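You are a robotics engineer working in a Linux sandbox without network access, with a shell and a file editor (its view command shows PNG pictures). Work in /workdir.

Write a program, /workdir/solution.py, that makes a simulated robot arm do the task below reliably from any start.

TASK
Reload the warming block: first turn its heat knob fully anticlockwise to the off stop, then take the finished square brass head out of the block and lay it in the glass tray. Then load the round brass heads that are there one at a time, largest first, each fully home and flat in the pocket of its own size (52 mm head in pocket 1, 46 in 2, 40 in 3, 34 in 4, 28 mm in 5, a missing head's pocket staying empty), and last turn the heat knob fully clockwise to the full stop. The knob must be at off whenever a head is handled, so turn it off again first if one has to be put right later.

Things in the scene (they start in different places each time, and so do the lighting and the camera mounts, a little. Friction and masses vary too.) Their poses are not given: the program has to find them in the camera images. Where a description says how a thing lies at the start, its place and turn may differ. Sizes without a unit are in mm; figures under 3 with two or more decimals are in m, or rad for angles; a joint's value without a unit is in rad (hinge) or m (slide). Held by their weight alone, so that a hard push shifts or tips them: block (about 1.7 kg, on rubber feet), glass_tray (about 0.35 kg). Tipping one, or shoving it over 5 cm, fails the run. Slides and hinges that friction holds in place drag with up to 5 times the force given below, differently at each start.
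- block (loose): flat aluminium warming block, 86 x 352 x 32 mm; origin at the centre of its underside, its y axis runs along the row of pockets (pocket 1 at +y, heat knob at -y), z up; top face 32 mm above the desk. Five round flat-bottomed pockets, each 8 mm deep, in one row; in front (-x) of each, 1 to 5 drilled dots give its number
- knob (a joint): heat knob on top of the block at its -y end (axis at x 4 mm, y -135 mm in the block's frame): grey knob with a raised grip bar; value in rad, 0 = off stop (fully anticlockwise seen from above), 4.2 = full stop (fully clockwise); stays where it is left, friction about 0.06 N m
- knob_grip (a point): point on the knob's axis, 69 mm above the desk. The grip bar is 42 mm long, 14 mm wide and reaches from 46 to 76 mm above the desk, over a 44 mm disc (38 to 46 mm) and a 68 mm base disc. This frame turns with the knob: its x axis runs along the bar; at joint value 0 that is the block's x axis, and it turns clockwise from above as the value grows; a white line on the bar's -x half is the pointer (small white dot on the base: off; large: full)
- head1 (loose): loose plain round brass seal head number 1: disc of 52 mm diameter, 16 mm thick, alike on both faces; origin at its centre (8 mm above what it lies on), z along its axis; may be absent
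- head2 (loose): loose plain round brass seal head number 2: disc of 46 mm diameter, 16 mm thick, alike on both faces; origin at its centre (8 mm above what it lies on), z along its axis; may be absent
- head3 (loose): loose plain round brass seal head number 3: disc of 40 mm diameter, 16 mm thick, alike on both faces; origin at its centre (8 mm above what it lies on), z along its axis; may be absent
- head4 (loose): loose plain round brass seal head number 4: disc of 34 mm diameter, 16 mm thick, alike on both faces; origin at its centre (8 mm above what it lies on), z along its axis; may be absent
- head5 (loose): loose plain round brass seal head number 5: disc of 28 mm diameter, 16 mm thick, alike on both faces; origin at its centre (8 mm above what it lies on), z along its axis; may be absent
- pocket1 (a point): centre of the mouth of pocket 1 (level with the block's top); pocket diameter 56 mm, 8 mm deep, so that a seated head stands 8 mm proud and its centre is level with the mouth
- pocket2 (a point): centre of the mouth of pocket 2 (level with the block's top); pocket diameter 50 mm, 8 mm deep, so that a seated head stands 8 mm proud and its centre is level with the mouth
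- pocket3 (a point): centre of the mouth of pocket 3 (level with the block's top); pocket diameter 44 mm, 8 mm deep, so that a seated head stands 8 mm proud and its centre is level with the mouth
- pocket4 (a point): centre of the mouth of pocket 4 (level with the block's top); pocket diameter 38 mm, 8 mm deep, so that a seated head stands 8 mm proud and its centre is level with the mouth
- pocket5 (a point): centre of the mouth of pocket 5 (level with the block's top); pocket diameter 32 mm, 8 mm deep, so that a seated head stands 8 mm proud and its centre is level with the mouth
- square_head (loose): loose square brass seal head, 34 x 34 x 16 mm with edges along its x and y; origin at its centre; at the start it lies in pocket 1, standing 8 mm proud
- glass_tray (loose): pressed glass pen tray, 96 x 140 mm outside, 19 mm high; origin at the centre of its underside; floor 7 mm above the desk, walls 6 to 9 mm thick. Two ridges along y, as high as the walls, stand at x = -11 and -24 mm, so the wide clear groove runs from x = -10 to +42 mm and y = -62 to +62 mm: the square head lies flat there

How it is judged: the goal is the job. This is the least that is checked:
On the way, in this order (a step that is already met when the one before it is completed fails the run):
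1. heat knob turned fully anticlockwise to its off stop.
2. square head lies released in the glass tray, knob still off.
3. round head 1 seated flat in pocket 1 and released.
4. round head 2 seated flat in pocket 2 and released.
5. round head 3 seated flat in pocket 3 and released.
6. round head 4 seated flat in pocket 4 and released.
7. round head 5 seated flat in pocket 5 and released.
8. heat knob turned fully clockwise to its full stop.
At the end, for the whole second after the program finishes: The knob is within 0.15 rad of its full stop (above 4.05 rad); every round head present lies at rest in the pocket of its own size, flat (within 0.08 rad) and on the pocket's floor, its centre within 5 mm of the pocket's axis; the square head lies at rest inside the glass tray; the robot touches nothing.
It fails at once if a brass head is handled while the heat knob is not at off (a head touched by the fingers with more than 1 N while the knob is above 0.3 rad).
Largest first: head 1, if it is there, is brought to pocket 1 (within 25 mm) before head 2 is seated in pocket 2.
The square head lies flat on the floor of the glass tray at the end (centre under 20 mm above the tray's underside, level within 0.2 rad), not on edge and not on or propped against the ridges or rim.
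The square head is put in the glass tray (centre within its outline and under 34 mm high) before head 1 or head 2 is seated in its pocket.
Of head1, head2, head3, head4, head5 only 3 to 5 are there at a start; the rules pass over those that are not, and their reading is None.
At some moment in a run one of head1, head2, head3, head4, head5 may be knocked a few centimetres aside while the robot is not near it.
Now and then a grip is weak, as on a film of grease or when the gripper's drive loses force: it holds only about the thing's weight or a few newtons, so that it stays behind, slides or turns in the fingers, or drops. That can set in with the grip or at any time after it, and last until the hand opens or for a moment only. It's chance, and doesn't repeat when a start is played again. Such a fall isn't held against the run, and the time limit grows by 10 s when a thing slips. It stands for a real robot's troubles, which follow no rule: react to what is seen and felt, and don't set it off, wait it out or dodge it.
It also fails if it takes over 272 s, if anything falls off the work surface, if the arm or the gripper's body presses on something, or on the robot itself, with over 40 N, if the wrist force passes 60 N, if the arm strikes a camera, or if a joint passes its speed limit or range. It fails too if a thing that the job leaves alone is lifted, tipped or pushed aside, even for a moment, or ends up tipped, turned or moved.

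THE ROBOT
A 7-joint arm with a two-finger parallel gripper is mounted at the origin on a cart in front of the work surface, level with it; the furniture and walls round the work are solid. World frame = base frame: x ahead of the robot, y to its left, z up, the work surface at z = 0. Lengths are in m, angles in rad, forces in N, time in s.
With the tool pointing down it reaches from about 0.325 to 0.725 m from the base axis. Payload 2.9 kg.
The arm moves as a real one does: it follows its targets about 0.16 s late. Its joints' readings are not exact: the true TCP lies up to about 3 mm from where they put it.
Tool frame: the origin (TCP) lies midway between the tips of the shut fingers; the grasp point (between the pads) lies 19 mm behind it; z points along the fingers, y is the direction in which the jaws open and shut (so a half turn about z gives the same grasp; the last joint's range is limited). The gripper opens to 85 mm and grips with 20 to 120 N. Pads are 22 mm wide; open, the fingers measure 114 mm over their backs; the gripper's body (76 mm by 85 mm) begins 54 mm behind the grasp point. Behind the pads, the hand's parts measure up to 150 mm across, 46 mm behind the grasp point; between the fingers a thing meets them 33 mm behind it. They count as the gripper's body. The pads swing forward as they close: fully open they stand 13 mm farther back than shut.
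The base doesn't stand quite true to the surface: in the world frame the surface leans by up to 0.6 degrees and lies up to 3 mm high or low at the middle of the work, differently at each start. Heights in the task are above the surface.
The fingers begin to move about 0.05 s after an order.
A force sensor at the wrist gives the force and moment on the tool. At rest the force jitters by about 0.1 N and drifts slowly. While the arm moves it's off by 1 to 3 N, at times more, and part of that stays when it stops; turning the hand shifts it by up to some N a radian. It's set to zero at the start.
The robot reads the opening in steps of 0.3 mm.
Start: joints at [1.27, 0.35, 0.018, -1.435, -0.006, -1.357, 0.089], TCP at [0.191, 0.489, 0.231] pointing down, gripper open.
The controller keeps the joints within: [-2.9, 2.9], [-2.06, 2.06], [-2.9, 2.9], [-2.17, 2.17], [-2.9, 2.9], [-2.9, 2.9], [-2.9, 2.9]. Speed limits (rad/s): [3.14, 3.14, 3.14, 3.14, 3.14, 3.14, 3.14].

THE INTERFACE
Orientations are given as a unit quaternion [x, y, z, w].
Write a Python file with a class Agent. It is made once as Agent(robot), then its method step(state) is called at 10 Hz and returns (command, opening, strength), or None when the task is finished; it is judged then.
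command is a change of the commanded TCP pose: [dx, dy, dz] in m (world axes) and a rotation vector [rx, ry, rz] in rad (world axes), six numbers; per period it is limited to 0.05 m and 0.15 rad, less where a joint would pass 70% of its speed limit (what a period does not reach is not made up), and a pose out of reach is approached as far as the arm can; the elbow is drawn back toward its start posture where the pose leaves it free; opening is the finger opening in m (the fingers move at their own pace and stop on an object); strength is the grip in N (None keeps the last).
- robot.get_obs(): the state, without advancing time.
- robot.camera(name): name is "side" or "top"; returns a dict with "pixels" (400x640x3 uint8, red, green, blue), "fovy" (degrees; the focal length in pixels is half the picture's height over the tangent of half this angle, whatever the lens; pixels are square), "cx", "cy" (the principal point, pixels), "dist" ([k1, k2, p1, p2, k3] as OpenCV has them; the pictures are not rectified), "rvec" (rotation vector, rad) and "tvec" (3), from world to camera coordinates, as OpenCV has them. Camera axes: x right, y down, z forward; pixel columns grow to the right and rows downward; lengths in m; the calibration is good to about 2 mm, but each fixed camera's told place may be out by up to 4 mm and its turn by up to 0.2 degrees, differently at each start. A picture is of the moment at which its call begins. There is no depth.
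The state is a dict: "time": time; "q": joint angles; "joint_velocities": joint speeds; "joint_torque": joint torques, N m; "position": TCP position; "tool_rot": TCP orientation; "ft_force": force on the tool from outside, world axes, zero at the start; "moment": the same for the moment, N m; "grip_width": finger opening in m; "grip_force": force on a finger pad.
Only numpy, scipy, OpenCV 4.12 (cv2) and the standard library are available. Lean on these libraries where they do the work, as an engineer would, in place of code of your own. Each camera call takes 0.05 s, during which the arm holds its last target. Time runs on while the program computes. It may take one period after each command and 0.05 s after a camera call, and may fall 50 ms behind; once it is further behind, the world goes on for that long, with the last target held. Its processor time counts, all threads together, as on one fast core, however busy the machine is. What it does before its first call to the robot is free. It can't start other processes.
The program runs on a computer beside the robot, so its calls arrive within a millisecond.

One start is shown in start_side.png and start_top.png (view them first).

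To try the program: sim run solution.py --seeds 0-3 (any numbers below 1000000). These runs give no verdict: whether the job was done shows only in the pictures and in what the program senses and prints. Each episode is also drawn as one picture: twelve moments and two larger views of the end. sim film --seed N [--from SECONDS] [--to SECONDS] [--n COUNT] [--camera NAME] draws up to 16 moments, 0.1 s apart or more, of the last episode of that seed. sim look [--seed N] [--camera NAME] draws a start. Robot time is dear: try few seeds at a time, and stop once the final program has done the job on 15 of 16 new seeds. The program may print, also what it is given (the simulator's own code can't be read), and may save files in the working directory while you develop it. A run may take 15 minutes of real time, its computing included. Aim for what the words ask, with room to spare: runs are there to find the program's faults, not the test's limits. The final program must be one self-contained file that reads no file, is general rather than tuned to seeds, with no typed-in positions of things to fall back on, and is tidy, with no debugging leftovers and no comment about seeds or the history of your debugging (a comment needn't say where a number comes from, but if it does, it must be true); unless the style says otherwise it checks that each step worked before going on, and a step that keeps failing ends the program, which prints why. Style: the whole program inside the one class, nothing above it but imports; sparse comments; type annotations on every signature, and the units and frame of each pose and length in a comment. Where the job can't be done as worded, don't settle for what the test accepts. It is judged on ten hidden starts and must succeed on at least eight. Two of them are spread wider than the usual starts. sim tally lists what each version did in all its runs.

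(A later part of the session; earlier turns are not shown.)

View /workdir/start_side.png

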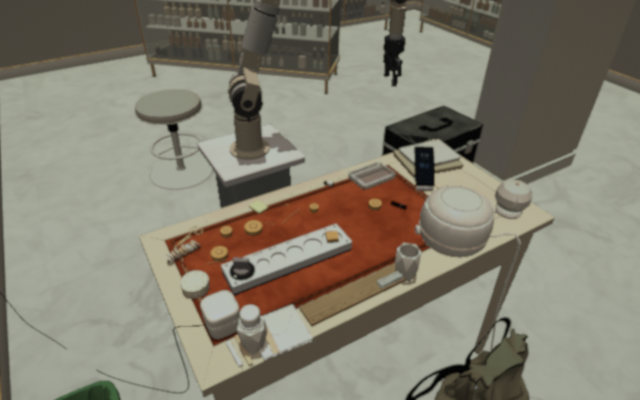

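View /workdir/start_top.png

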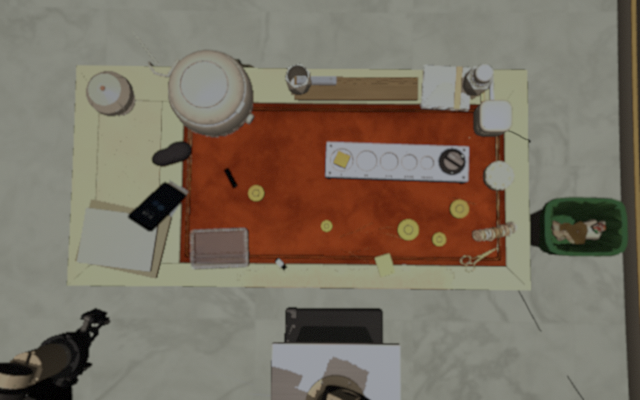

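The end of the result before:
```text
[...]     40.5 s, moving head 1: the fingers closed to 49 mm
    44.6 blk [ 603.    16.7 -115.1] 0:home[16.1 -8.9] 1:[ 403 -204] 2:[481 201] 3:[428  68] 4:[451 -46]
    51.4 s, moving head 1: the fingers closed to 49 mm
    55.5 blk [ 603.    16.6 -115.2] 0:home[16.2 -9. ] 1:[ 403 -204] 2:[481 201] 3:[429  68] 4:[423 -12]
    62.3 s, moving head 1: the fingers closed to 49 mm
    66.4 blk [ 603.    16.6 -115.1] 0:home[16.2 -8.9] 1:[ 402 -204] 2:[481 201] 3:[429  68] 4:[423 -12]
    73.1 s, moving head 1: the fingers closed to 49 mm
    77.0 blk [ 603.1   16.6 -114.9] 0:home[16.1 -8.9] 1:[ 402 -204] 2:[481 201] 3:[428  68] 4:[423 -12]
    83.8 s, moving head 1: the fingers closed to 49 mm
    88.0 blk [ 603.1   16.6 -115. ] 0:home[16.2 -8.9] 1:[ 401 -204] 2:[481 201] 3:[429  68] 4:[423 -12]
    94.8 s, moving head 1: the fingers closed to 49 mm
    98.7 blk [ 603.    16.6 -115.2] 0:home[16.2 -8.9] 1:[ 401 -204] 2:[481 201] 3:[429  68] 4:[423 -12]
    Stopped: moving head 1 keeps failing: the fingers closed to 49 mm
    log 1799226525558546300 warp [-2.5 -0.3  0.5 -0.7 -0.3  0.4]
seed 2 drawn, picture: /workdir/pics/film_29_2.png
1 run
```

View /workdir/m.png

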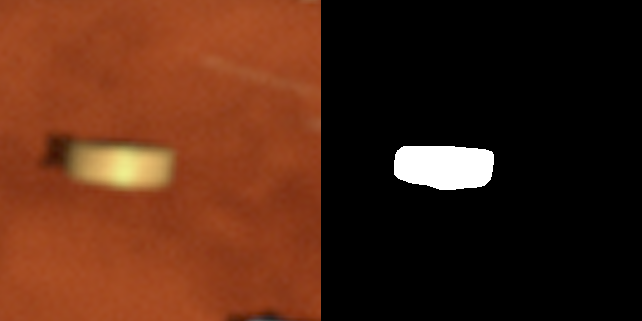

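```bash
cd /workdir; cat > ed.py <<'E'
s=open('solution.py').read()
def rep(a,b):
    global s
    assert s.count(a)==1,(s.count(a),a)
    s=s.replace(a,b)
def between(a,b,new):
    global s
    i=s.index(a); j=s.index(b,i); s=s[:i]+new+s[j:]
def save():
    open('solution.py','w').write(s); open('dbg.py','w').write(s+open('dbg_tail.py').read())
E
python3 - <<'E'
exec(open('ed.py').read())
rep("0.0, 50.0","0.0, 40.0")
rep("if not -0.0025 < width - size < 0.004:","if not -0.0045 < width - size < 0.004:  # gripping at the tips bends the fingers a little")
rep('''        if head is None:
            yield from self.wait(0.5)
            raise self.Retry("it is out of sight")
''','''        if head is None:
            yield from self.topple(number)
            raise self.Retry("it stood on its edge and was pushed over")
''')
rep('''    def pick(self''','''    def topple(self, number: int) -> Motion:
        """Push over a head that stands on its edge, toward the freer side."""
        size = self.SIZE[number]
        pose = self.find_upright(size)
        if pose is None:
            raise self.Retry("it is out of sight")
        things = (np.argwhere(self.clutter(pose[:2], 0.09, 0.002)) - 45) * 0.002 @ self.turn(pose[2])
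        beside = things[(np.abs(things[:, 0]) < size / 2 + 0.005) & (np.abs(things[:, 1]) > 0.016), 1]
        push = self.turn(pose[2])[:, 1] * (1 if np.sum(1 / beside) < 0 else -1)
        spot = self.to_arm(pose[:2])
        height = self.desk_z(spot) + 0.75 * size + self.on_block(pose[:2]) * self.BLOCK_TOP
        self.opening = 0.0
        yield from self.move([*spot - 0.034 * push, self.TRAVEL], self.like_yaws(pose[2], spot)[0])
        yield from self.lower(height, 0.04)
        yield from self.move([*spot + 0.006 * push, height], speed=0.03)
        yield from self.wait(0.5)

    def pick(self''')
rep('''    def find_brass(self) -> list[dict]:
        step, z = 0.002, self.THICK
        red, green, blue = np.moveaxis(self.rectify(self.WORK, z, (0.3, 0.48), step), -1, 0)
        mask = (green - blue > 0.13) & (blue < 0.45 * green) & (green > 0.36 * red)
        depth = cv2.distanceTransform(cv2.morphologyEx(mask.astype(np.uint8), cv2.MORPH_CLOSE, np.ones((2, 2))), cv2.DIST_L2, 5)
''','''    def brass_mask(self, z: float, step: float) -> np.ndarray:
        red, green, blue = np.moveaxis(self.rectify(self.WORK, z, (0.3, 0.48), step), -1, 0)
        mask = (green - blue > 0.13) & (blue < 0.45 * green) & (green > 0.36 * red)
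        return cv2.morphologyEx(mask.astype(np.uint8), cv2.MORPH_CLOSE, np.ones((3, 3)))

    def find_upright(self, size: float) -> np.ndarray | None:
        """Planar pose (picture frame, x along the rim) of a head of this size that stands on its edge."""
        step = 0.002
        mask = self.brass_mask(0.8 * size, step)
        for contour in cv2.findContours(mask, cv2.RETR_EXTERNAL, cv2.CHAIN_APPROX_SIMPLE)[0]:
            (j, i), (length, width), degrees = cv2.minAreaRect(contour)
            if length < width:
                length, width, degrees = width, length, degrees + 90
            solid = cv2.contourArea(contour) > 0.6 * length * width
            if solid and abs(length * step - size + 0.003) < 0.008 and 0.009 < width * step < min(0.03, 0.85 * length * step):
                xy = self.place(self.WORK, (np.array([i, j]) - np.array(mask.shape) // 2) * step)
                return np.append(xy, np.radians(90 - degrees))
        return None

    def find_brass(self) -> list[dict]:
        step, z = 0.002, self.THICK
        depth = cv2.distanceTransform(self.brass_mask(z, step), cv2.DIST_L2, 5)
''')
save()
E
sim run dbg.py --seeds 2
```

```text
seed 2: ran (136.17 s, 1.18 s of it while the program computed)
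  peaks (forces smoothed over 0.04 s; joint_speed as a share of its limit): {'wrist_N': 18.91, 'joint_speed': 0.4}
  printed:
    0.0 blk [ 602.7   16.6 -117.2] k2.20 0:[619 153] 1:[ 403 -204] 2:[481 201] 3:[428  68] 4:[451 -46]
    14.0 blk [ 603.1   16.6 -114.4] k-0.04 0:[619 153] 1:[ 403 -204] 2:[481 201] 3:[429  68] 4:[451 -46]
    33.8 blk [ 603.1   16.6 -114.5] 0:home[15.7 -9.1] 1:[ 403 -204] 2:[481 201] 3:[429  68] 4:[451 -46]
       insert 2.2s hang 6.2 touches [[0.1, -0.0, 0.2]] inn [-1.8, -1.2, -0.1, 0.1, 0.1, 1.2, 1.3]
    54.0 blk [ 603.1   16.6 -114.4] 0:home[15.7 -9. ] 1:home[ 1.  -0.9] 2:[481 201] 3:[428  68] 4:[423 -12]
       insert 2.3s hang 7.3 touches [[0.0, 0.0, -0.2]] inn [0.9, 1.1]
    72.5 blk [ 603.1   16.6 -114.5] 0:home[15.7 -9. ] 1:home[ 1.  -0.9] 2:home[ 0.4 -1.5] 3:[428  68] 4:[423 -12]
       insert 2.2s hang 8.1 touches [[0.0, -0.0, -0.2]] inn [0.3, 1.5]
    90.9 blk [ 603.1   16.6 -114.5] 0:home[15.7 -9. ] 1:home[ 1.  -0.8] 2:home[ 0.4 -1.5] 3:home[-0.2 -0.1] 4:[423 -12]
       insert 2.1s hang 8.7 touches [[0.0, 0.0, -0.2]] inn [-0.3, 0.1]
    109.4 blk [ 603.1   16.6 -114.5] 0:home[15.6 -9. ] 1:home[ 1.  -0.9] 2:home[ 0.4 -1.5] 3:home[-0.2 -0.1] 4:home[-0.4  0.1]
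    134.5 blk [ 599.4   17.8 -147.1] k4.24 0:home[15.7 -9. ] 1:home[ 0.9 -0.8] 2:home[ 0.3 -1.2] 3:home[-0.2 -0.1] 4:home[-0.4  0. ]
    Done: square head in the tray, round heads seated, knob at full.
    log 1799226644267966498 warp [-1.9 -1.9 -0.4 -0.9  0.6  0.7]
seed 2 drawn, picture: /workdir/pics/film_30_2.png
1 run
```

```bash
cd /workdir; python3 pl.py 6498 111.5 131.5
```

View /workdir/pics/film_30_2.png

```text
111.5 turn_knob/move     p[577.9  67.8 143.5] e[-14.1 103.0  14.2] y0.09 F[-0.0 -1.3  0.2] M[ 0.8 -1.6  1.2] w44 44.0 g0
111.6 turn_knob/move     p[585.0  27.5 137.9] e[-7.1 96.1 13.1] y0.02 F[-0.5 -0.3 -0.1] M[ 0.3 -3.0  0.1] w44 44.0 g0
111.7 turn_knob/move     p[589.2 -13.1 132.3] e[-1.7 80.6 11.0] y-0.03 F[ 0.6 -0.5 -1.5] M[ 0.3 -3.0  0.9] w44 44.0 g0
111.8 turn_knob/move     p[590.2 -52.1 127.4] e[ 0.7 58.4  8.3] y-0.06 F[-0.8  0.4 -0.4] M[-0.3 -1.8  1.3] w44 44.0 g0
111.9 turn_knob/move     p[588.8 -84.5 123.6] e[ 0.1 34.4  5.7] y-0.07 F[ 0.1 -0.6 -0.4] M[-7.3  0.1  0.7] w44 44.0 g0
112.0 turn_knob/move     p[ 587.4 -105.2  120.8] e[-1.3 13.7 13.5] y-0.07 F[-0.6 -1.4 -0.2] M[-5.4 -1.5 -0.1] w44 44.0 g0
112.1 turn_knob/move     p[ 586.8 -118.6  118.5] e[-2.0  0.3 21.9] y-0.07 F[-0.8 -1.1  0.6] M[-8.1  1.4  0.2] w44 44.0 g0
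112.2 turn_knob/move     p[ 590.6 -120.1  113.4] e[ 1.8 -1.2 27.4] y-0.07 F[ 0.4 -0.3  1.1] M[ 1.0 -3.2  0.2] w44 44.0 g0
112.3 turn_knob/settle   p[ 590.7 -119.2  103.3] e[ 1.9 -0.3 17.4] y-0.07 F[-0.3 -0.2 -0.6] M[ 0.2 -0.9  0.3] w44 44.0 g0
112.4 turn_knob/lower    p[ 589.8 -118.0   93.2] e[ 1.1  0.9 11.3] y-0.07 F[ 0.2  0.0 -0.4] M[-0.2  1.8 -0.8] w44 44.0 g0
112.5 turn_knob/lower    p[ 589.8 -116.8   88.2] e[ 1.1  2.1 10.3] y-0.07 F[-0.2  0.0  0.1] M[ 0.9 -0.0 -1.0] w44 44.0 g0
112.6 turn_knob/lower    p[ 590.0 -115.2   84.3] e[ 1.3  3.7 10.4] y-0.07 F[ 0.1 -0.1 -0.2] M[-0.2  1.5  0.3] w44 44.0 g0
112.7 turn_knob/lower    p[ 590.0 -114.6   80.2] e[ 1.3  4.3 10.2] y-0.07 F[0.1 0.1 0.1] M[ 3.3 -2.1 -1.6] w44 44.0 g0
112.8 turn_knob/lower    p[ 589.3 -117.0   76.2] e[ 0.6  1.9 10.3] y-0.07 F[-0.1 -0.9 -0.1] M[-0.9  1.3 -0.2] w44 44.0 g0
112.9 turn_knob/lower    p[ 589.1 -117.9   72.1] e[ 0.3  1.0 10.2] y-0.07 F[-0.1  0.2  0.2] M[ 0.2 -0.7 -1.4] w44 44.0 g0
113.0 turn_knob/lower    p[ 588.9 -118.5   68.1] e[ 0.2  0.4 10.1] y-0.07 F[-0.2  0.1 -0.6] M[ 1.2 -1.9 -0.6] w44 44.0 g0
113.1 turn_knob/lower    p[ 588.9 -118.9   64.0] e[ 0.1  0.0 10.1] y-0.07 F[-0.2 -0.1  0.3] M[ 1.4  0.1 -0.4] w44 44.0 g0
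113.2 turn_knob/lower    p[ 588.8 -119.0   60.0] e[ 0.1 -0.1  6.1] y-0.07 F[-0.4 -0.1  0.0] M[ 0.4 -1.9 -0.5] w44 44.0 g0
113.3 turn_knob/lower    p[ 588.6 -119.0   56.4] e[-0.1 -0.1  2.4] y-0.07 F[-0.1  0.3 -0.4] M[ 0.5 -1.5  0.5] w44 44.0 g0
113.4 turn_knob/settle   p[ 588.7 -119.0   54.8] e[-0.1 -0.1  0.8] y-0.07 F[-0.1  0.3 -0.2] M[ 1.7 -1.3 -0.2] w44 44.0 g0
113.5 knob/twist/average p[ 588.6 -119.0   53.8] e[-0.1 -0.1 -0.2] y-0.07 F[-0.1  0.1 -0.4] M[ 1.8 -0.9 -0.2] w44 44.0 g0
113.6 knob/twist/average p[ 588.4 -118.9   52.9] e[-0.3  0.0 -1.1] y-0.07 F[-0.2  0.4 -0.3] M[-0.4 -0.2  1.7] w44 44.0 g0
113.7 knob/twist/average p[ 588.2 -118.9   52.1] e[-0.5  0.0 -1.8] y-0.07 F[-0.2  0.4 -0.3] M[ 0.9 -0.2 -0.1] w44 44.0 g0
113.8 turn_knob/twist    p[ 588.0 -118.8   51.4] e[-0.7  0.1 -2.6] y-0.07 F[-0.3  0.2  0.0] M[ 0.6 -1.0 -0.2] w42 44.0 g0
113.9 turn_knob/twist    p[ 587.8 -118.8   50.7] e[-1.0  0.1 -3.2] y-0.07 F[-0.1  0.4 -0.3] M[ 0.9 -0.3 -1.4] w40 42.2 g0
114.0 turn_knob/twist    p[ 588.1 -118.9   51.5] e[-0.7  0.0 -2.4] y-0.07 F[-0.2  0.1 -0.2] M[ 0.8 -0.5  1.4] w38 40.1 g0
114.1 turn_knob/twist    p[ 588.4 -118.9   52.5] e[-0.4  0.0 -1.4] y-0.07 F[-0.3  0.2 -0.2] M[ 1.1  0.0 -0.6] w36 38.0 g0
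114.2 turn_knob/twist    p[ 588.5 -118.9   53.1] e[-0.2  0.0 -0.8] y-0.07 F[-0.2  0.3 -0.3] M[-0.9 -0.4 -1.1] w34 35.9 g0
114.3 turn_knob/twist    p[ 588.7 -118.9   53.5] e[-0.1  0.0 -0.4] y-0.07 F[-0.0 -0.0 -0.3] M[ 0.8 -1.1 -0.8] w32 34.2 g0
114.4 turn_knob/twist    p[ 588.7 -118.9   53.7] e[-0.0 -0.0 -0.2] y-0.07 F[-0.1  0.1 -0.1] M[ 1.5 -0.1 -0.4] w30 32.1 g0
114.5 turn_knob/twist    p[ 588.7 -118.9   53.8] e[-0.0  0.0 -0.1] y-0.07 F[-0.1 -0.0 -0.1] M[ 0.4  1.1 -0.0] w28 30.0 g0
114.6 turn_knob/twist    p[ 588.7 -118.9   53.9] e[-0.0  0.0 -0.1] y-0.07 F[-0.2  0.1 -0.2] M[ 0.3 -0.1 -0.9] w26 28.2 g0
114.7 turn_knob/twist    p[ 588.8 -118.9   53.9] e[ 0.0  0.0 -0.0] y-0.07 F[-0.1  0.0 -0.3] M[ 1.7 -1.2 -0.5] w24 26.1 g0
114.8 turn_knob/twist    p[ 588.8 -118.9   53.9] e[ 0.0  0.0 -0.0] y-0.07 F[-0.1  0.1 -0.1] M[ 2.2 -0.3  0.7] w22 24.1 g0
114.9 turn_knob/twist    p[ 588.8 -118.9   53.9] e[ 0.0 -0.0 -0.0] y-0.07 F[-0.1  0.1 -0.2] M[-0.7  0.7 -0.2] w20 22.0 g0
115.0 turn_knob/twist    p[ 588.7 -118.9   53.9] e[ 0.0  0.0 -0.0] y-0.07 F[-0.1  0.1 -0.1] M[ 1.1 -0.4 -1.7] w18 20.2 g0
115.1 turn_knob/twist    p[ 588.8 -118.9   53.9] e[ 0.0  0.0 -0.0] y-0.07 F[-0.0  0.0 -0.3] M[ 1.4 -0.9 -0.3] w16 18.1 g0
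115.2 turn_knob/twist    p[ 588.8 -118.9   53.9] e[ 0.0  0.0 -0.0] y-0.07 F[-0.1  0.1 -0.2] M[1.0 0.1 0.0] w14 16.0 g0
115.3 turn_knob/twist    p[ 588.7 -119.0   54.0] e[ 0.0 -0.1  0.0] y-0.07 F[-0.1 -0.1 -0.2] M[  7.2  -3.1 -21.8] w12 14.3 g12
115.4 turn_knob/twist    p[ 588.8 -119.0   54.0] e[ 0.0 -0.1  0.1] y-0.07 F[-0.2  0.3  0.7] M[ 15.7  -5.6 -53.4] w10 13.4 g39
115.5 turn_knob/twist    p[ 588.8 -119.0   54.1] e[ 0.0 -0.1  0.1] y-0.09 F[-0.2  0.4  0.7] M[ 18.0   0.8 -53.4] w0 13.4 g40
115.6 turn_knob/twist    p[ 588.8 -119.0   54.0] e[ 0.0 -0.1  0.1] y-0.13 F[-0.3  0.2  0.9] M[ 19.2   1.1 -50.1] w0 13.4 g39
115.7 turn_knob/twist    p[ 588.7 -119.0   54.1] e[-0.0 -0.1  0.1] y-0.19 F[-0.2 -0.0  0.7] M[ 19.2   2.4 -29.5] w0 13.4 g38
115.8 turn_knob/twist    p[ 588.7 -119.0   54.1] e[-0.0 -0.1  0.1] y-0.27 F[ 0.1  0.4 -0.7] M[24.1 -4.7  3.3] w0 13.1 g38
115.9 turn_knob/twist    p[ 588.6 -118.9   54.2] e[-0.3 -0.0  0.8] y-0.37 F[ 2.4  0.1 -6.5] M[ 16.2 -50.5  26.1] w0 13.1 g39
116.0 turn_knob/twist    p[ 587.4 -118.7   54.3] e[-1.4  0.2  1.8] y-0.47 F[  0.6   0.1 -10.6] M[ 12.1 -10.6  26.0] w0 13.1 g39
116.1 turn_knob/twist    p[ 586.8 -118.6   54.2] e[-2.1  0.3  2.2] y-0.57 F[ 1.6 -0.9 -6.8] M[ 16.9 -35.5  26.1] w0 13.1 g39
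116.2 turn_knob/twist    p[ 586.9 -118.5   54.1] e[-2.0  0.4  2.2] y-0.67 F[-0.1  0.3 -3.7] M[30.3 -0.1 26.0] w0 13.1 g40
116.3 turn_knob/twist    p[ 587.0 -118.4   54.2] e[-1.9  0.5  2.2] y-0.77 F[-0.3  1.3 -1.9] M[34.1  1.3 25.4] w0 13.1 g40
116.4 turn_knob/twist    p[ 587.0 -118.4   54.1] e[-1.9  0.5  2.2] y-0.87 F[-0.2  0.8 -1.9] M[35.3  1.0 25.8] w0 13.1 g40
116.5 turn_knob/twist    p[ 587.1 -118.3   54.2] e[-1.8  0.6  2.2] y-0.97 F[ 0.3  0.9 -1.6] M[37.4 -4.1 25.9] w0 13.1 g40
116.6 turn_knob/twist    p[ 587.2 -118.2   54.2] e[-1.8  0.7  2.3] y-1.04 F[ 0.2  1.0 -1.3] M[37.6 -5.6 26.2] w0 13.1 g40
116.7 turn_knob/twist    p[ 587.2 -118.2   54.2] e[-1.7  0.7  2.2] y-1.08 F[ 0.6  0.6 -0.7] M[37.8 -5.4 25.9] w0 13.1 g40
116.8 turn_knob/twist    p[ 587.3 -118.1   54.2] e[-1.6  0.8  2.3] y-1.11 F[ 0.9  0.5 -1.2] M[38.9 -6.0 25.9] w0 13.1 g40
116.9 turn_knob/twist    p[ 587.4 -118.1   54.2] e[-1.6  0.8  2.2] y-1.12 F[ 0.7  0.8 -1.1] M[38.4 -6.4 25.2] w0 13.1 g40
117.0 turn_knob/twist    p[ 587.4 -118.1   54.2] e[-1.6  0.8  2.3] y-1.14 F[ 0.8  0.8 -1.0] M[41.1 -5.7 24.8] w0 13.1 g40
117.1 turn_knob/twist    p[ 587.5 -118.2   54.2] e[-1.5  0.7  2.2] y-1.15 F[-1.0  1.7  0.6] M[18.3  1.9 22.2] w0 13.1 g40
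117.2 turn_knob/twist    p[ 587.6 -118.2   54.1] e[-1.2  0.6  1.8] y-1.17 F[-2.9  2.2  4.4] M[59.6 54.9 25.7] w0 13.1 g40
117.3 turn_knob/twist    p[ 587.7 -118.2   54.1] e[-0.8  0.5  1.0] y-1.18 F[-4.9  2.5  9.2] M[61.8 96.0 26.2] w0 13.1 g41
117.4 turn_knob/twist    p[ 587.7 -118.3   54.0] e[-0.3  0.3 -0.4] y-1.20 F[-6.0  2.7 13.5] M[ 70.7 116.6  23.8] w0 13.1 g42
117.5 turn_knob/twist    p[ 587.7 -118.3   53.9] e[ 0.3  0.1 -2.0] y-1.21 F[-6.8  3.6 16.8] M[ 80.2 125.1  23.3] w0 13.1 g42
117.6 turn_knob/twist    p[ 587.7 -118.2   54.0] e[ 0.8  0.0 -3.3] y-1.23 F[-6.6  2.7 14.5] M[ 69.6 114.1  24.0] w0 13.1 g42
117.7 turn_knob/twist    p[ 587.7 -118.2   54.1] e[ 1.2  0.0 -3.7] y-1.24 F[-5.4  1.6  6.5] M[49.8 94.3 25.0] w0 13.1 g41
117.8 turn_knob/twist    p[ 587.6 -118.1   54.2] e[ 1.2  0.1 -3.7] y-1.26 F[-2.5  0.6 -0.0] M[26.9 40.3 24.2] w0 13.1 g40
117.9 turn_knob/twist    p[ 587.6 -118.2   54.3] e[ 1.1  0.1 -3.1] y-1.27 F[-0.1 -0.1 -5.6] M[11.8 -5.2 24.8] w0 13.1 g39
118.0 turn_knob/twist    p[ 587.0 -118.0   54.4] e[ 0.6  0.2 -2.2] y-1.29 F[  1.3  -0.3 -10.1] M[  4.3 -27.8  24.7] w0 13.1 g39
118.1 turn_knob/twist    p[ 585.9 -117.8   54.4] e[-0.6  0.4 -1.1] y-1.30 F[ -0.7  -0.3 -11.6] M[13.2 -0.0 24.7] w0 13.1 g39
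118.2 turn_knob/twist    p[ 585.5 -117.7   54.7] e[-1.0  0.5  0.2] y-1.32 F[ -0.7  -0.3 -11.4] M[13.4 -2.0 25.3] w0 13.1 g39
118.3 turn_knob/twist    p[ 585.3 -117.7   54.8] e[-1.2  0.5  1.3] y-1.33 F[ -0.8  -0.1 -11.4] M[15.5 -0.1 25.7] w0 13.1 g39
118.4 turn_knob/twist    p[ 585.3 -117.8   54.3] e[-1.1  0.4  1.7] y-1.35 F[-0.4  0.3 -9.7] M[23.3 -4.3 24.5] w0 13.1 g39
118.5 turn_knob/twist    p[ 585.4 -117.8   54.3] e[-1.0  0.5  2.2] y-1.36 F[-2.1  1.3 -6.9] M[37.2 37.3 25.4] w0 13.1 g40
118.6 turn_knob/twist    p[ 585.4 -117.8   54.2] e[-0.6  0.4  2.2] y-1.46 F[-4.4  2.0 -2.5] M[54.0 81.4 26.2] w0 13.1 g40
118.7 turn_knob/twist    p[ 585.5 -117.8   54.1] e[-0.2  0.3  2.1] y-1.56 F[-5.9  2.3  1.2] M[ 61.7 113.6  25.7] w0 13.1 g41
118.8 turn_knob/twist    p[ 585.5 -117.8   54.3] e[0.2 0.2 2.3] y-1.66 F[-4.3  2.7 -3.4] M[63.6 92.3 24.5] w0 13.1 g40
118.9 turn_knob/twist    p[ 585.6 -117.8   54.5] e[0.3 0.3 2.6] y-1.76 F[ -1.3   1.2 -11.5] M[47.0 29.1 27.0] w0 13.1 g39
119.0 turn_knob/twist    p[ 585.1 -117.6   55.2] e[-0.2  0.4  3.3] y-1.86 F[  0.1   0.8 -11.7] M[39.2  8.2 26.1] w0 13.1 g39
119.1 turn_knob/twist    p[ 583.8 -117.6   54.4] e[-1.6  0.4  2.4] y-1.96 F[ 0.0  1.5 -9.9] M[44.4  0.4 27.1] w0 13.1 g39
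119.2 turn_knob/twist    p[ 583.8 -117.6   54.4] e[-1.5  0.4  2.4] y-2.06 F[-0.4  1.7 -9.4] M[54.0 24.5 25.7] w0 13.1 g39
119.3 turn_knob/twist    p[ 583.9 -117.7   54.4] e[-1.4  0.3  2.4] y-2.16 F[-0.5  1.9 -8.3] M[58.7 46.5 25.9] w0 13.1 g39
119.4 turn_knob/twist    p[ 584.0 -117.7   54.4] e[-1.4  0.3  2.4] y-2.26 F[-1.1  1.7 -9.3] M[58.3 42.7 26.2] w0 13.1 g39
119.5 turn_knob/twist    p[ 584.0 -117.7   54.4] e[-1.3  0.2  2.5] y-2.36 F[-1.3  1.6 -9.2] M[56.9 39.6 26.1] w0 13.1 g39
119.6 turn_knob/twist    p[ 584.1 -117.8   54.4] e[-1.2  0.2  2.5] y-2.46 F[-1.3  1.0 -8.1] M[55.9 36.4 26.5] w0 13.1 g39
119.7 turn_knob/twist    p[ 584.2 -117.7   54.4] e[-1.2  0.2  2.5] y-2.56 F[-0.6  1.5 -8.0] M[56.7 32.8 25.8] w0 13.1 g39
119.8 turn_knob/twist    p[ 584.3 -117.7   54.5] e[-1.1  0.2  2.5] y-2.66 F[-0.1  1.6 -8.7] M[56.5 31.2 25.8] w0 13.1 g39
119.9 turn_knob/twist    p[ 584.3 -117.8   54.4] e[-1.0  0.1  2.5] y-2.76 F[-0.4  1.3 -8.8] M[55.0 27.7 25.3] w0 13.1 g39
120.0 turn_knob/twist    p[ 584.4 -117.8   54.5] e[-1.0  0.1  2.5] y-2.86 F[-0.6  0.9 -8.8] M[55.4 24.7 26.5] w0 13.1 g39
120.1 turn_knob/twist    p[ 584.4 -117.8   54.5] e[-0.9  0.1  2.5] y-2.96 F[-0.8  0.9 -8.7] M[53.7 22.2 27.3] w0 13.1 g39
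120.2 turn_knob/twist    p[ 584.4 -117.9   54.5] e[-0.9  0.0  2.5] y-3.06 F[-0.9  0.8 -8.7] M[52.6 19.2 26.6] w0 13.1 g39
120.3 turn_knob/twist    p[ 584.5 -118.0   54.5] e[-0.8 -0.0  2.6] y-3.06 F[ 0.2  0.9 -8.7] M[52.7 16.8 24.9] w0 13.1 g39
120.4 turn_knob/twist    p[ 584.5 -118.0   54.5] e[-0.8 -0.0  2.5] y-3.06 F[ 0.5  1.0 -8.6] M[51.1 16.4 25.5] w0 13.1 g39
120.5 turn_knob/twist    p[ 584.6 -118.1   54.5] e[-0.8 -0.1  2.6] y-3.06 F[-0.2  0.8 -8.9] M[46.9 13.2 26.0] w0 13.1 g39
120.6 turn_knob/twist    p[ 584.6 -118.1   54.4] e[-0.7 -0.2  2.5] y-3.06 F[-1.9  1.8 -5.0] M[65.2 42.6 24.8] w0 13.1 g40
120.7 turn_knob/wait     p[ 584.7 -118.1   54.3] e[-0.3 -0.3  2.4] y-3.06 F[-4.3  3.0  0.3] M[89.7 88.9 25.6] w44 13.1 g41
120.8 turn_knob/wait     p[ 585.7 -119.0   54.3] e[ 0.7 -1.2  2.4] y-3.06 F[ 0.5  0.9 -0.7] M[ 1.7 -3.9 -0.2] w44 19.0 g0
120.9 turn_knob/wait     p[ 585.9 -119.9   54.2] e[ 0.9 -2.1  2.3] y-3.06 F[-0.0  0.5 -0.1] M[-0.5  2.0 -0.3] w44 33.9 g0
121.0 turn_knob/move     p[ 585.9 -118.9   53.5] e[  1.0  -1.0 -12.1] y-3.06 F[ 0.0  0.5 -0.3] M[-0.1  0.2 -0.0] w44 44.0 g0
121.1 turn_knob/move     p[ 585.9 -118.5   53.4] e[  1.1  -0.6 -25.8] y-3.06 F[ 0.3  0.1 -0.5] M[-0.7 -1.1 -0.2] w44 44.0 g0
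121.2 turn_knob/move     p[ 584.3 -117.3   56.9] e[ -0.4   0.7 -36.1] y-3.06 F[ 0.1  0.7 -1.1] M[-0.2  1.4  0.0] w44 44.0 g0
121.3 turn_knob/move     p[ 584.7 -116.8   69.0] e[ -0.0   1.3 -23.9] y-3.04 F[ 0.1  0.2 -0.2] M[ 1.4 -1.3 -1.0] w44 44.0 g0
121.4 turn_knob/move     p[ 585.4 -117.7   82.6] e[  0.7   0.4 -10.3] y-2.99 F[-0.6  0.7  1.0] M[-0.9 -0.9 -0.5] w44 44.0 g0
121.5 turn_knob/move     p[ 585.1 -118.1   89.4] e[ 0.4 -0.1 -3.6] y-2.91 F[-0.6  0.4  0.0] M[ 0.6 -2.5 -1.4] w44 44.0 g0
121.6 turn_knob/move     p[ 584.8 -118.7   92.0] e[ 0.1 -0.7 -0.9] y-2.81 F[-0.1  0.8 -0.2] M[-0.9  0.2  1.2] w44 44.0 g0
121.7 turn_knob/move     p[ 586.1 -118.4   93.6] e[ 1.4 -0.3  0.7] y-2.68 F[-0.2  0.3 -0.1] M[ 2.1 -1.0  0.0] w44 44.0 g0
121.8 turn_knob/move     p[ 587.4 -118.2   95.2] e[ 2.7 -0.2  2.3] y-2.56 F[ 0.4  0.4 -0.2] M[ 0.1 -2.5 -0.8] w44 44.0 g0
121.9 turn_knob/move     p[ 587.0 -118.2   95.3] e[ 2.3 -0.2  2.3] y-2.43 F[ 0.1  0.3 -0.3] M[ 0.6  0.7 -0.3] w44 44.0 g0
122.0 turn_knob/move     p[ 587.0 -118.4   95.3] e[ 2.3 -0.3  2.4] y-2.31 F[-0.1  0.2 -0.2] M[-2.2  1.0  0.8] w44 44.0 g0
122.1 turn_knob/move     p[ 586.9 -118.5   95.3] e[ 2.2 -0.4  2.3] y-2.18 F[ 0.4 -0.1 -1.1] M[-0.5  0.1  1.1] w44 44.0 g0
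122.2 turn_knob/move     p[ 586.9 -118.6   95.3] e[ 2.2 -0.5  2.4] y-2.05 F[ 0.0  0.5 -0.2] M[-0.9 -1.2  0.1] w44 44.0 g0
122.3 turn_knob/move     p[ 586.9 -118.6   95.3] e[ 2.2 -0.6  2.3] y-1.93 F[-0.2  0.3 -0.7] M[1.2 0.7 0.1] w44 44.0 g0
122.4 turn_knob/move     p[ 586.9 -118.7   95.3] e[ 2.2 -0.6  2.3] y-1.80 F[-0.0  0.6  0.2] M[ 1.7  0.2 -1.6] w44 44.0 g0
122.5 turn_knob/move     p[ 586.9 -118.8   95.2] e[ 2.1 -0.7  2.3] y-1.68 F[-0.0 -0.2  0.7] M[ 0.5  0.4 -0.1] w44 44.0 g0
122.6 turn_knob/move     p[ 586.9 -118.8   95.2] e[ 2.1 -0.7  2.3] y-1.55 F[ 0.1  0.4 -0.1] M[ 0.2 -0.1 -0.6] w44 44.0 g0
122.7 turn_knob/move     p[ 586.8 -118.9   95.2] e[ 2.1 -0.8  2.3] y-1.42 F[-0.3  0.1  0.5] M[ 0.0  0.1 -0.2] w44 44.0 g0
122.8 turn_knob/move     p[ 586.8 -118.9   95.2] e[ 2.1 -0.8  2.3] y-1.30 F[ 0.0 -0.1 -0.3] M[0.3 1.1 0.6] w44 44.0 g0
122.9 turn_knob/move     p[ 586.8 -118.9   95.2] e[ 2.1 -0.9  2.3] y-1.17 F[-0.1  0.4 -0.5] M[1.2 0.4 0.6] w44 44.0 g0
123.0 turn_knob/move     p[ 586.8 -119.0   95.2] e[ 2.1 -0.9  2.3] y-1.05 F[-0.3  0.2  0.3] M[ 0.1 -2.2  0.9] w44 44.0 g0
123.1 turn_knob/move     p[ 586.8 -119.0   95.2] e[ 2.1 -0.9  2.2] y-0.92 F[-0.3  0.5  0.2] M[-0.4 -0.5 -0.8] w44 44.0 g0
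123.2 turn_knob/move     p[ 586.8 -119.0   95.2] e[ 2.1 -1.0  2.2] y-0.80 F[-0.4  0.1 -0.2] M[-0.1 -0.4 -0.4] w44 44.0 g0
123.3 turn_knob/move     p[ 586.8 -119.1   95.2] e[ 2.0 -1.0  2.3] y-0.67 F[ 0.2 -0.3  0.0] M[ 1.2  0.8 -1.0] w44 44.0 g0
123.4 turn_knob/move     p[ 586.8 -119.1   95.2] e[ 2.0 -1.0  2.2] y-0.54 F[0.6 0.4 0.2] M[ 0.0 -0.3 -0.0] w44 44.0 g0
123.5 turn_knob/move     p[ 586.7 -119.1   95.2] e[ 2.0 -1.1  2.2] y-0.42 F[0.1 0.5 0.1] M[ 1.2 -0.6 -0.4] w44 44.0 g0
123.6 turn_knob/move     p[ 586.8 -119.2   95.2] e[ 2.1 -1.1  2.2] y-0.29 F[-0.3 -0.4  0.6] M[ 1.3 -1.2 -0.6] w44 44.0 g0
123.7 turn_knob/move     p[ 586.9 -119.2   95.1] e[ 2.2 -1.1  2.2] y-0.17 F[ 0.2 -0.3 -0.7] M[ 1.4 -0.5 -0.7] w44 44.0 g0
123.8 turn_knob/move     p[ 587.0 -119.2   95.1] e[ 2.2 -1.1  2.2] y-0.07 F[ 0.1 -0.2 -0.6] M[ 0.9  1.2 -0.6] w44 44.0 g0
123.9 turn_knob/move     p[ 587.0 -119.3   95.1] e[ 2.3 -1.2  2.2] y0.01 F[-0.1 -0.5 -0.6] M[ 0.8 -0.2 -0.7] w44 44.0 g0
124.0 turn_knob/move     p[ 586.9 -120.1   95.1] e[ 2.1 -2.1  2.2] y0.06 F[-0.5  0.4 -0.1] M[1.8 1.2 0.7] w44 44.0 g0
124.1 turn_knob/move     p[ 586.2 -122.4   95.1] e[ 1.5 -4.4  2.2] y0.09 F[ 0.0  0.4 -0.1] M[ 1.4 -0.0  0.0] w44 44.0 g0
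124.2 turn_knob/move     p[ 585.6 -124.5   95.1] e[ 0.9 -6.4  9.1] y0.09 F[-0.0 -0.2  0.3] M[-0.8 -0.1 -0.1] w44 44.0 g0
124.3 turn_knob/settle   p[ 585.5 -125.2   95.0] e[ 0.8 -7.1  9.1] y0.09 F[0.0 0.1 0.1] M[ 0.1  0.8 -0.8] w44 44.0 g0
124.4 turn_knob/settle   p[ 585.7 -124.9   93.6] e[ 1.0 -6.9  7.6] y0.09 F[-0.3  0.0 -0.8] M[1.8 0.7 0.1] w44 44.0 g0
124.5 turn_knob/settle   p[ 585.9 -123.4   92.2] e[ 1.2 -5.3  6.2] y0.09 F[-0.3 -0.2  0.2] M[ 1.7  0.4 -1.5] w44 44.0 g0
124.6 turn_knob/settle   p[ 585.6 -120.7   89.9] e[ 0.9 -2.6  3.9] y0.09 F[ 0.0  0.2 -0.4] M[ 2.0 -0.6  1.2] w44 44.0 g0
124.7 turn_knob/settle   p[ 585.1 -117.8   87.9] e[0.4 0.3 1.9] y0.09 F[-0.2 -0.5 -0.5] M[ 1.0 -0.6 -0.2] w44 44.0 g0
124.8 turn_knob/settle   p[ 584.7 -115.3   86.3] e[0.0 2.7 0.4] y0.09 F[-0.4 -0.2 -0.1] M[ 2.8  0.1 -1.0] w44 44.0 g0
124.9 turn_knob/settle   p[ 583.5 -115.3   85.1] e[-1.2  2.8 -0.9] y0.09 F[-0.3 -0.4 -0.0] M[ 0.5 -0.3  0.1] w44 44.0 g0
125.0 turn_knob/settle   p[ 582.9 -116.4   84.6] e[-1.9  1.6 -1.4] y0.09 F[-0.3 -0.3 -0.3] M[2.4 0.3 0.2] w44 44.0 g0
125.1 turn_knob/settle   p[ 583.6 -117.2   85.1] e[-1.1  0.9 -0.9] y0.09 F[ 0.0 -0.2 -0.1] M[-0.1 -0.6 -1.5] w44 44.0 g0
125.2 turn_knob/lower    p[ 584.1 -117.6   85.4] e[-0.7  0.5  3.5] y0.09 F[-0.0 -0.1 -0.2] M[ 1.8 -0.1 -0.2] w44 44.0 g0
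125.3 turn_knob/lower    p[ 584.4 -117.8   85.2] e[-0.3  0.2  7.3] y0.09 F[ 0.1 -0.5 -0.1] M[1.5 0.1 0.0] w44 44.0 g0
125.4 turn_knob/lower    p[ 584.9 -117.7   83.1] e[0.2 0.4 9.2] y0.09 F[-0.4  0.0 -0.0] M[ 1.7  1.5 -0.1] w44 44.0 g0
125.5 turn_knob/lower    p[ 586.0 -116.8   80.2] e[ 1.3  1.3 10.3] y0.09 F[-0.2  0.6 -0.1] M[ 4.5 -2.6 -0.8] w44 44.0 g0
125.6 turn_knob/lower    p[ 587.0 -117.5   77.2] e[ 2.2  0.6 11.3] y0.09 F[-0.5 -0.0 -0.3] M[-0.1  0.8 -0.9] w44 44.0 g0
125.7 turn_knob/lower    p[ 587.4 -118.0   73.7] e[ 2.7  0.1 11.7] y0.09 F[ 0.6  0.3 -0.3] M[ 0.6 -2.0  1.1] w44 44.0 g0
125.8 turn_knob/lower    p[ 586.4 -118.0   69.0] e[ 1.7  0.1 11.1] y0.09 F[ 0.1 -0.3 -0.2] M[ 2.0 -1.0 -0.5] w44 44.0 g0
125.9 turn_knob/lower    p[ 585.8 -118.0   64.6] e[ 1.0  0.1 10.6] y0.09 F[-0.6 -0.1 -0.4] M[1.5 0.8 1.5] w44 44.0 g0
126.0 turn_knob/lower    p[ 585.4 -118.0   60.3] e[0.7 0.1 6.4] y0.09 F[-0.4 -0.4 -0.2] M[1.2 0.2 1.5] w44 44.0 g0
126.1 turn_knob/lower    p[ 585.0 -118.0   56.6] e[0.3 0.1 2.6] y0.09 F[-0.3 -0.6 -0.4] M[ 0.8 -0.7 -0.4] w44 44.0 g0
126.2 turn_knob/settle   p[ 584.9 -118.0   54.9] e[0.2 0.1 0.9] y0.09 F[-0.2 -0.2  0.1] M[ 0.5 -0.8 -0.4] w44 44.0 g0
126.3 knob/twist/average p[ 584.6 -117.9   54.1] e[-0.1  0.1  0.2] y0.09 F[-0.1 -0.3 -0.4] M[ 0.9 -0.5  0.4] w44 44.0 g0
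126.4 knob/twist/average p[ 584.1 -117.9   53.6] e[-0.6  0.2 -0.3] y0.09 F[-0.1 -0.1 -0.5] M[0.8 0.4 0.8] w44 44.0 g0
126.5 knob/twist/average p[ 583.6 -117.9   53.2] e[-1.1  0.2 -0.7] y0.09 F[ 0.1 -0.1 -0.6] M[ 1.0  0.2 -0.6] w44 44.0 g0
126.6 turn_knob/twist    p[ 583.1 -117.8   52.8] e[-1.6  0.3 -1.1] y0.09 F[ 0.1 -0.0 -0.3] M[2.2 0.5 0.3] w42 44.0 g0
126.7 turn_knob/twist    p[ 582.6 -117.7   52.5] e[-2.2  0.4 -1.5] y0.09 F[-0.3  0.1 -0.3] M[-0.4 -0.1  0.3] w40 42.2 g0
126.8 turn_knob/twist    p[ 583.2 -117.8   52.9] e[-1.5  0.3 -1.0] y0.09 F[-0.0  0.3 -0.4] M[ 1.1 -1.0 -0.9] w38 40.1 g0
126.9 turn_knob/twist    p[ 583.8 -117.9   53.3] e[-0.9  0.2 -0.6] y0.09 F[-0.3  0.1 -0.2] M[-0.8  0.3  0.4] w36 38.0 g0
127.0 turn_knob/twist    p[ 584.2 -117.9   53.6] e[-0.5  0.2 -0.4] y0.09 F[-0.1  0.1  0.0] M[ 0.7  0.6 -0.6] w34 35.9 g0
127.1 turn_knob/twist    p[ 584.4 -118.0   53.7] e[-0.3  0.1 -0.2] y0.09 F[-0.0  0.2 -0.1] M[ 0.3  0.2 -1.5] w32 34.2 g0
127.2 turn_knob/twist    p[ 584.6 -118.0   53.8] e[-0.2  0.0 -0.2] y0.09 F[-0.1  0.1 -0.0] M[0.3 0.3 0.4] w30 32.1 g0
127.3 turn_knob/twist    p[ 584.7 -118.0   53.9] e[-0.0  0.1 -0.1] y0.09 F[-0.1  0.0 -0.0] M[-0.3 -0.6  1.3] w28 30.0 g0
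127.4 turn_knob/twist    p[ 584.7 -118.0   53.9] e[ 0.0  0.0 -0.1] y0.09 F[-0.1  0.2 -0.2] M[ 0.5 -1.3 -0.5] w26 28.2 g0
127.5 turn_knob/twist    p[ 584.8 -118.1   53.9] e[ 0.0  0.0 -0.1] y0.09 F[-0.1  0.1 -0.1] M[ 0.3 -0.3  1.5] w24 26.1 g0
127.6 turn_knob/twist    p[ 584.8 -118.1   53.9] e[ 0.0  0.0 -0.1] y0.09 F[-0.1  0.2 -0.1] M[ 1.2 -0.6  0.1] w22 24.1 g0
127.7 turn_knob/twist    p[ 584.8 -118.1   53.9] e[ 0.1  0.0 -0.0] y0.09 F[-0.1  0.1 -0.0] M[ 0.8  0.3 -0.0] w20 22.0 g0
127.8 turn_knob/twist    p[ 584.8 -118.1   53.9] e[ 0.1  0.0 -0.0] y0.09 F[-0.0  0.1 -0.1] M[ 1.5  0.4 -0.5] w18 20.2 g0
127.9 turn_knob/twist    p[ 584.9 -118.1   53.9] e[ 0.1 -0.0 -0.0] y0.09 F[-0.1  0.1 -0.0] M[ 0.5 -0.2  0.4] w16 18.1 g0
128.0 turn_knob/twist    p[ 584.9 -118.1   53.9] e[ 0.1 -0.0 -0.0] y0.09 F[-0.1  0.2 -0.1] M[-0.2  0.2  0.3] w14 16.0 g0
128.1 turn_knob/twist    p[ 584.9 -118.2   53.9] e[ 0.2 -0.2  0.0] y0.09 F[-0.2  0.3 -0.1] M[5.8 3.7 0.2] w12 14.0 g2
128.2 turn_knob/twist    p[ 584.9 -118.2   54.0] e[ 0.2 -0.1  0.1] y0.09 F[ 0.2 -0.3  1.0] M[10.0 -0.3 -0.9] w10 13.1 g40
128.3 turn_knob/twist    p[ 584.9 -118.2   54.1] e[ 0.2 -0.1  0.1] y0.09 F[ 0.1 -0.2  0.7] M[10.9  5.0  0.4] w8 13.1 g40
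128.4 turn_knob/twist    p[ 584.9 -118.2   54.1] e[ 0.2 -0.1  0.1] y0.07 F[ 0.1 -0.2  0.9] M[10.0  3.5 -4.1] w0 13.1 g40
128.5 turn_knob/twist    p[ 584.9 -118.1   54.1] e[ 0.2 -0.1  0.0] y0.03 F[ 0.2 -0.3  1.1] M[ 9.9  2.9 -1.4] w0 13.1 g40
128.6 turn_knob/twist    p[ 584.9 -118.2   54.1] e[ 0.2 -0.1 -0.0] y-0.03 F[ 0.2 -0.4  1.3] M[11.5  4.5  3.8] w0 13.1 g40
128.7 turn_knob/twist    p[ 584.9 -118.2   54.0] e[ 0.2 -0.1 -0.1] y-0.11 F[-0.0 -0.7  1.2] M[ 5.4  5.6 25.1] w0 13.1 g40
128.8 turn_knob/twist    p[ 584.9 -118.3   54.1] e[ 0.2 -0.2 -0.1] y-0.21 F[-0.2 -0.7  1.0] M[ 2.2  4.9 26.6] w0 13.1 g40
128.9 turn_knob/twist    p[ 585.0 -118.4   54.1] e[ 0.2 -0.3 -0.2] y-0.31 F[-0.6 -0.8  1.7] M[ 2.9 13.5 26.7] w0 13.1 g40
129.0 turn_knob/twist    p[ 585.0 -118.5   54.1] e[ 0.2 -0.4 -0.2] y-0.41 F[-0.4 -1.1  0.5] M[-1.9  8.5 28.0] w0 13.1 g40
129.1 turn_knob/twist    p[ 585.0 -118.6   54.1] e[ 0.2 -0.5 -0.1] y-0.51 F[-0.2 -1.5  0.8] M[-1.7  7.2 26.3] w0 13.1 g40
129.2 turn_knob/twist    p[ 584.9 -118.8   54.1] e[ 0.2 -0.7 -0.2] y-0.61 F[ 0.1 -1.0  0.4] M[-2.1  7.1 25.2] w0 13.1 g40
129.3 turn_knob/twist    p[ 584.9 -118.9   54.1] e[ 0.2 -0.8 -0.1] y-0.71 F[-0.5 -1.2  0.7] M[-0.9  9.5 26.4] w0 13.1 g40
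129.4 turn_knob/twist    p[ 584.8 -119.0   54.1] e[ 0.1 -0.9 -0.2] y-0.81 F[-0.7 -0.8  1.0] M[-1.1 12.2 26.8] w0 13.1 g40
129.5 turn_knob/twist    p[ 584.8 -119.1   54.2] e[ 0.0 -1.1 -0.2] y-0.91 F[-0.6 -1.3  1.1] M[ 0.5 14.3 26.3] w0 13.1 g40
129.6 turn_knob/twist    p[ 584.7 -119.3   54.2] e[ 0.0 -1.2 -0.1] y-1.01 F[-0.6 -1.2  0.7] M[ 2.2 17.3 27.0] w0 13.1 g40
129.7 turn_knob/twist    p[ 584.6 -119.4   54.2] e[-0.1 -1.2 -0.2] y-1.06 F[-1.4 -1.6  1.1] M[ 3.0 17.6 27.3] w0 13.1 g40
129.8 turn_knob/twist    p[ 584.5 -119.4   54.2] e[-0.1 -1.3 -0.2] y-1.09 F[-0.6 -1.2  1.5] M[ 1.5 22.9 27.7] w0 13.1 g40
129.9 turn_knob/twist    p[ 584.5 -119.5   54.2] e[-0.2 -1.3 -0.3] y-1.11 F[-1.2 -1.3  1.3] M[ 2.9 25.1 25.4] w0 13.1 g40
130.0 turn_knob/twist    p[ 584.4 -119.5   54.2] e[-0.3 -1.4 -0.3] y-1.13 F[-0.7 -0.7  1.2] M[ 4.3 23.6 25.0] w0 13.1 g40
130.1 turn_knob/twist    p[ 584.4 -119.5   54.2] e[-0.3 -1.4 -0.4] y-1.14 F[-1.0 -0.2  0.7] M[ 9.8 21.0 24.2] w0 13.1 g40
130.2 turn_knob/twist    p[ 584.3 -119.6   54.2] e[-0.4 -1.5 -0.3] y-1.16 F[-1.2 -0.6  0.4] M[ 8.3 22.1 24.7] w0 13.1 g40
130.3 turn_knob/twist    p[ 584.3 -119.5   54.2] e[-0.3 -1.4 -0.5] y-1.17 F[-1.8 -1.2  2.6] M[-8.2 40.6 25.1] w0 13.1 g40
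130.4 turn_knob/twist    p[ 584.3 -119.6   54.1] e[-0.1 -1.5 -1.3] y-1.19 F[-2.9  0.9  7.4] M[35.2 60.1 23.8] w0 13.1 g41
130.5 turn_knob/twist    p[ 584.3 -119.6   54.0] e[ 0.2 -1.5 -2.2] y-1.20 F[-3.8 -0.2  9.4] M[18.6 76.3 25.6] w0 13.1 g41
130.6 turn_knob/twist    p[ 584.3 -119.6   54.1] e[ 0.4 -1.5 -3.3] y-1.22 F[-3.8 -0.3 11.2] M[22.9 79.0 25.5] w0 13.1 g41
130.7 turn_knob/twist    p[ 584.3 -119.6   54.1] e[ 0.6 -1.5 -3.9] y-1.23 F[-3.5 -0.6  8.4] M[16.2 68.9 25.9] w0 13.1 g41
130.8 turn_knob/twist    p[ 584.3 -119.6   54.2] e[ 0.7 -1.5 -3.8] y-1.25 F[-2.7 -0.3  3.5] M[15.9 53.9 37.3] w0 13.1 g40
130.9 rn_knob/twist/wait p[ 584.2 -119.6   54.3] e[ 0.7 -1.5 -3.5] y-1.22 F[-1.6 -1.4 -3.0] M[-5.4 31.9 64.3] w0 13.1 g40
131.0 rn_knob/twist/wait p[ 584.1 -119.6   54.4] e[ 0.6 -1.5 -3.4] y-1.22 F[-0.2 -2.6 -8.2] M[-27.6   4.9  79.1] w0 13.1 g40
131.1 turn_knob/wait     p[ 582.3 -118.7   54.5] e[-1.2 -0.5 -3.3] y-1.22 F[ -2.6  -2.3 -10.2] M[-27.3  32.8  46.2] w44 13.1 g39
131.2 turn_knob/wait     p[ 583.4 -118.4   56.6] e[-0.1 -0.3 -1.2] y-1.22 F[-0.2 -0.5 -0.3] M[ 1.8 -2.8 -0.0] w44 19.0 g0
131.3 turn_knob/wait     p[ 585.4 -117.0   59.1] e[2.0 1.2 1.3] y-1.22 F[-0.7 -0.0  0.3] M[-0.3  1.8 -0.3] w44 33.9 g0
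131.4 turn_knob/move     p[ 585.9 -114.8   59.3] e[  2.8   3.5 -10.2] y-1.22 F[-0.1 -0.2 -0.3] M[-0.9  0.3  1.0] w44 44.0 g0
```

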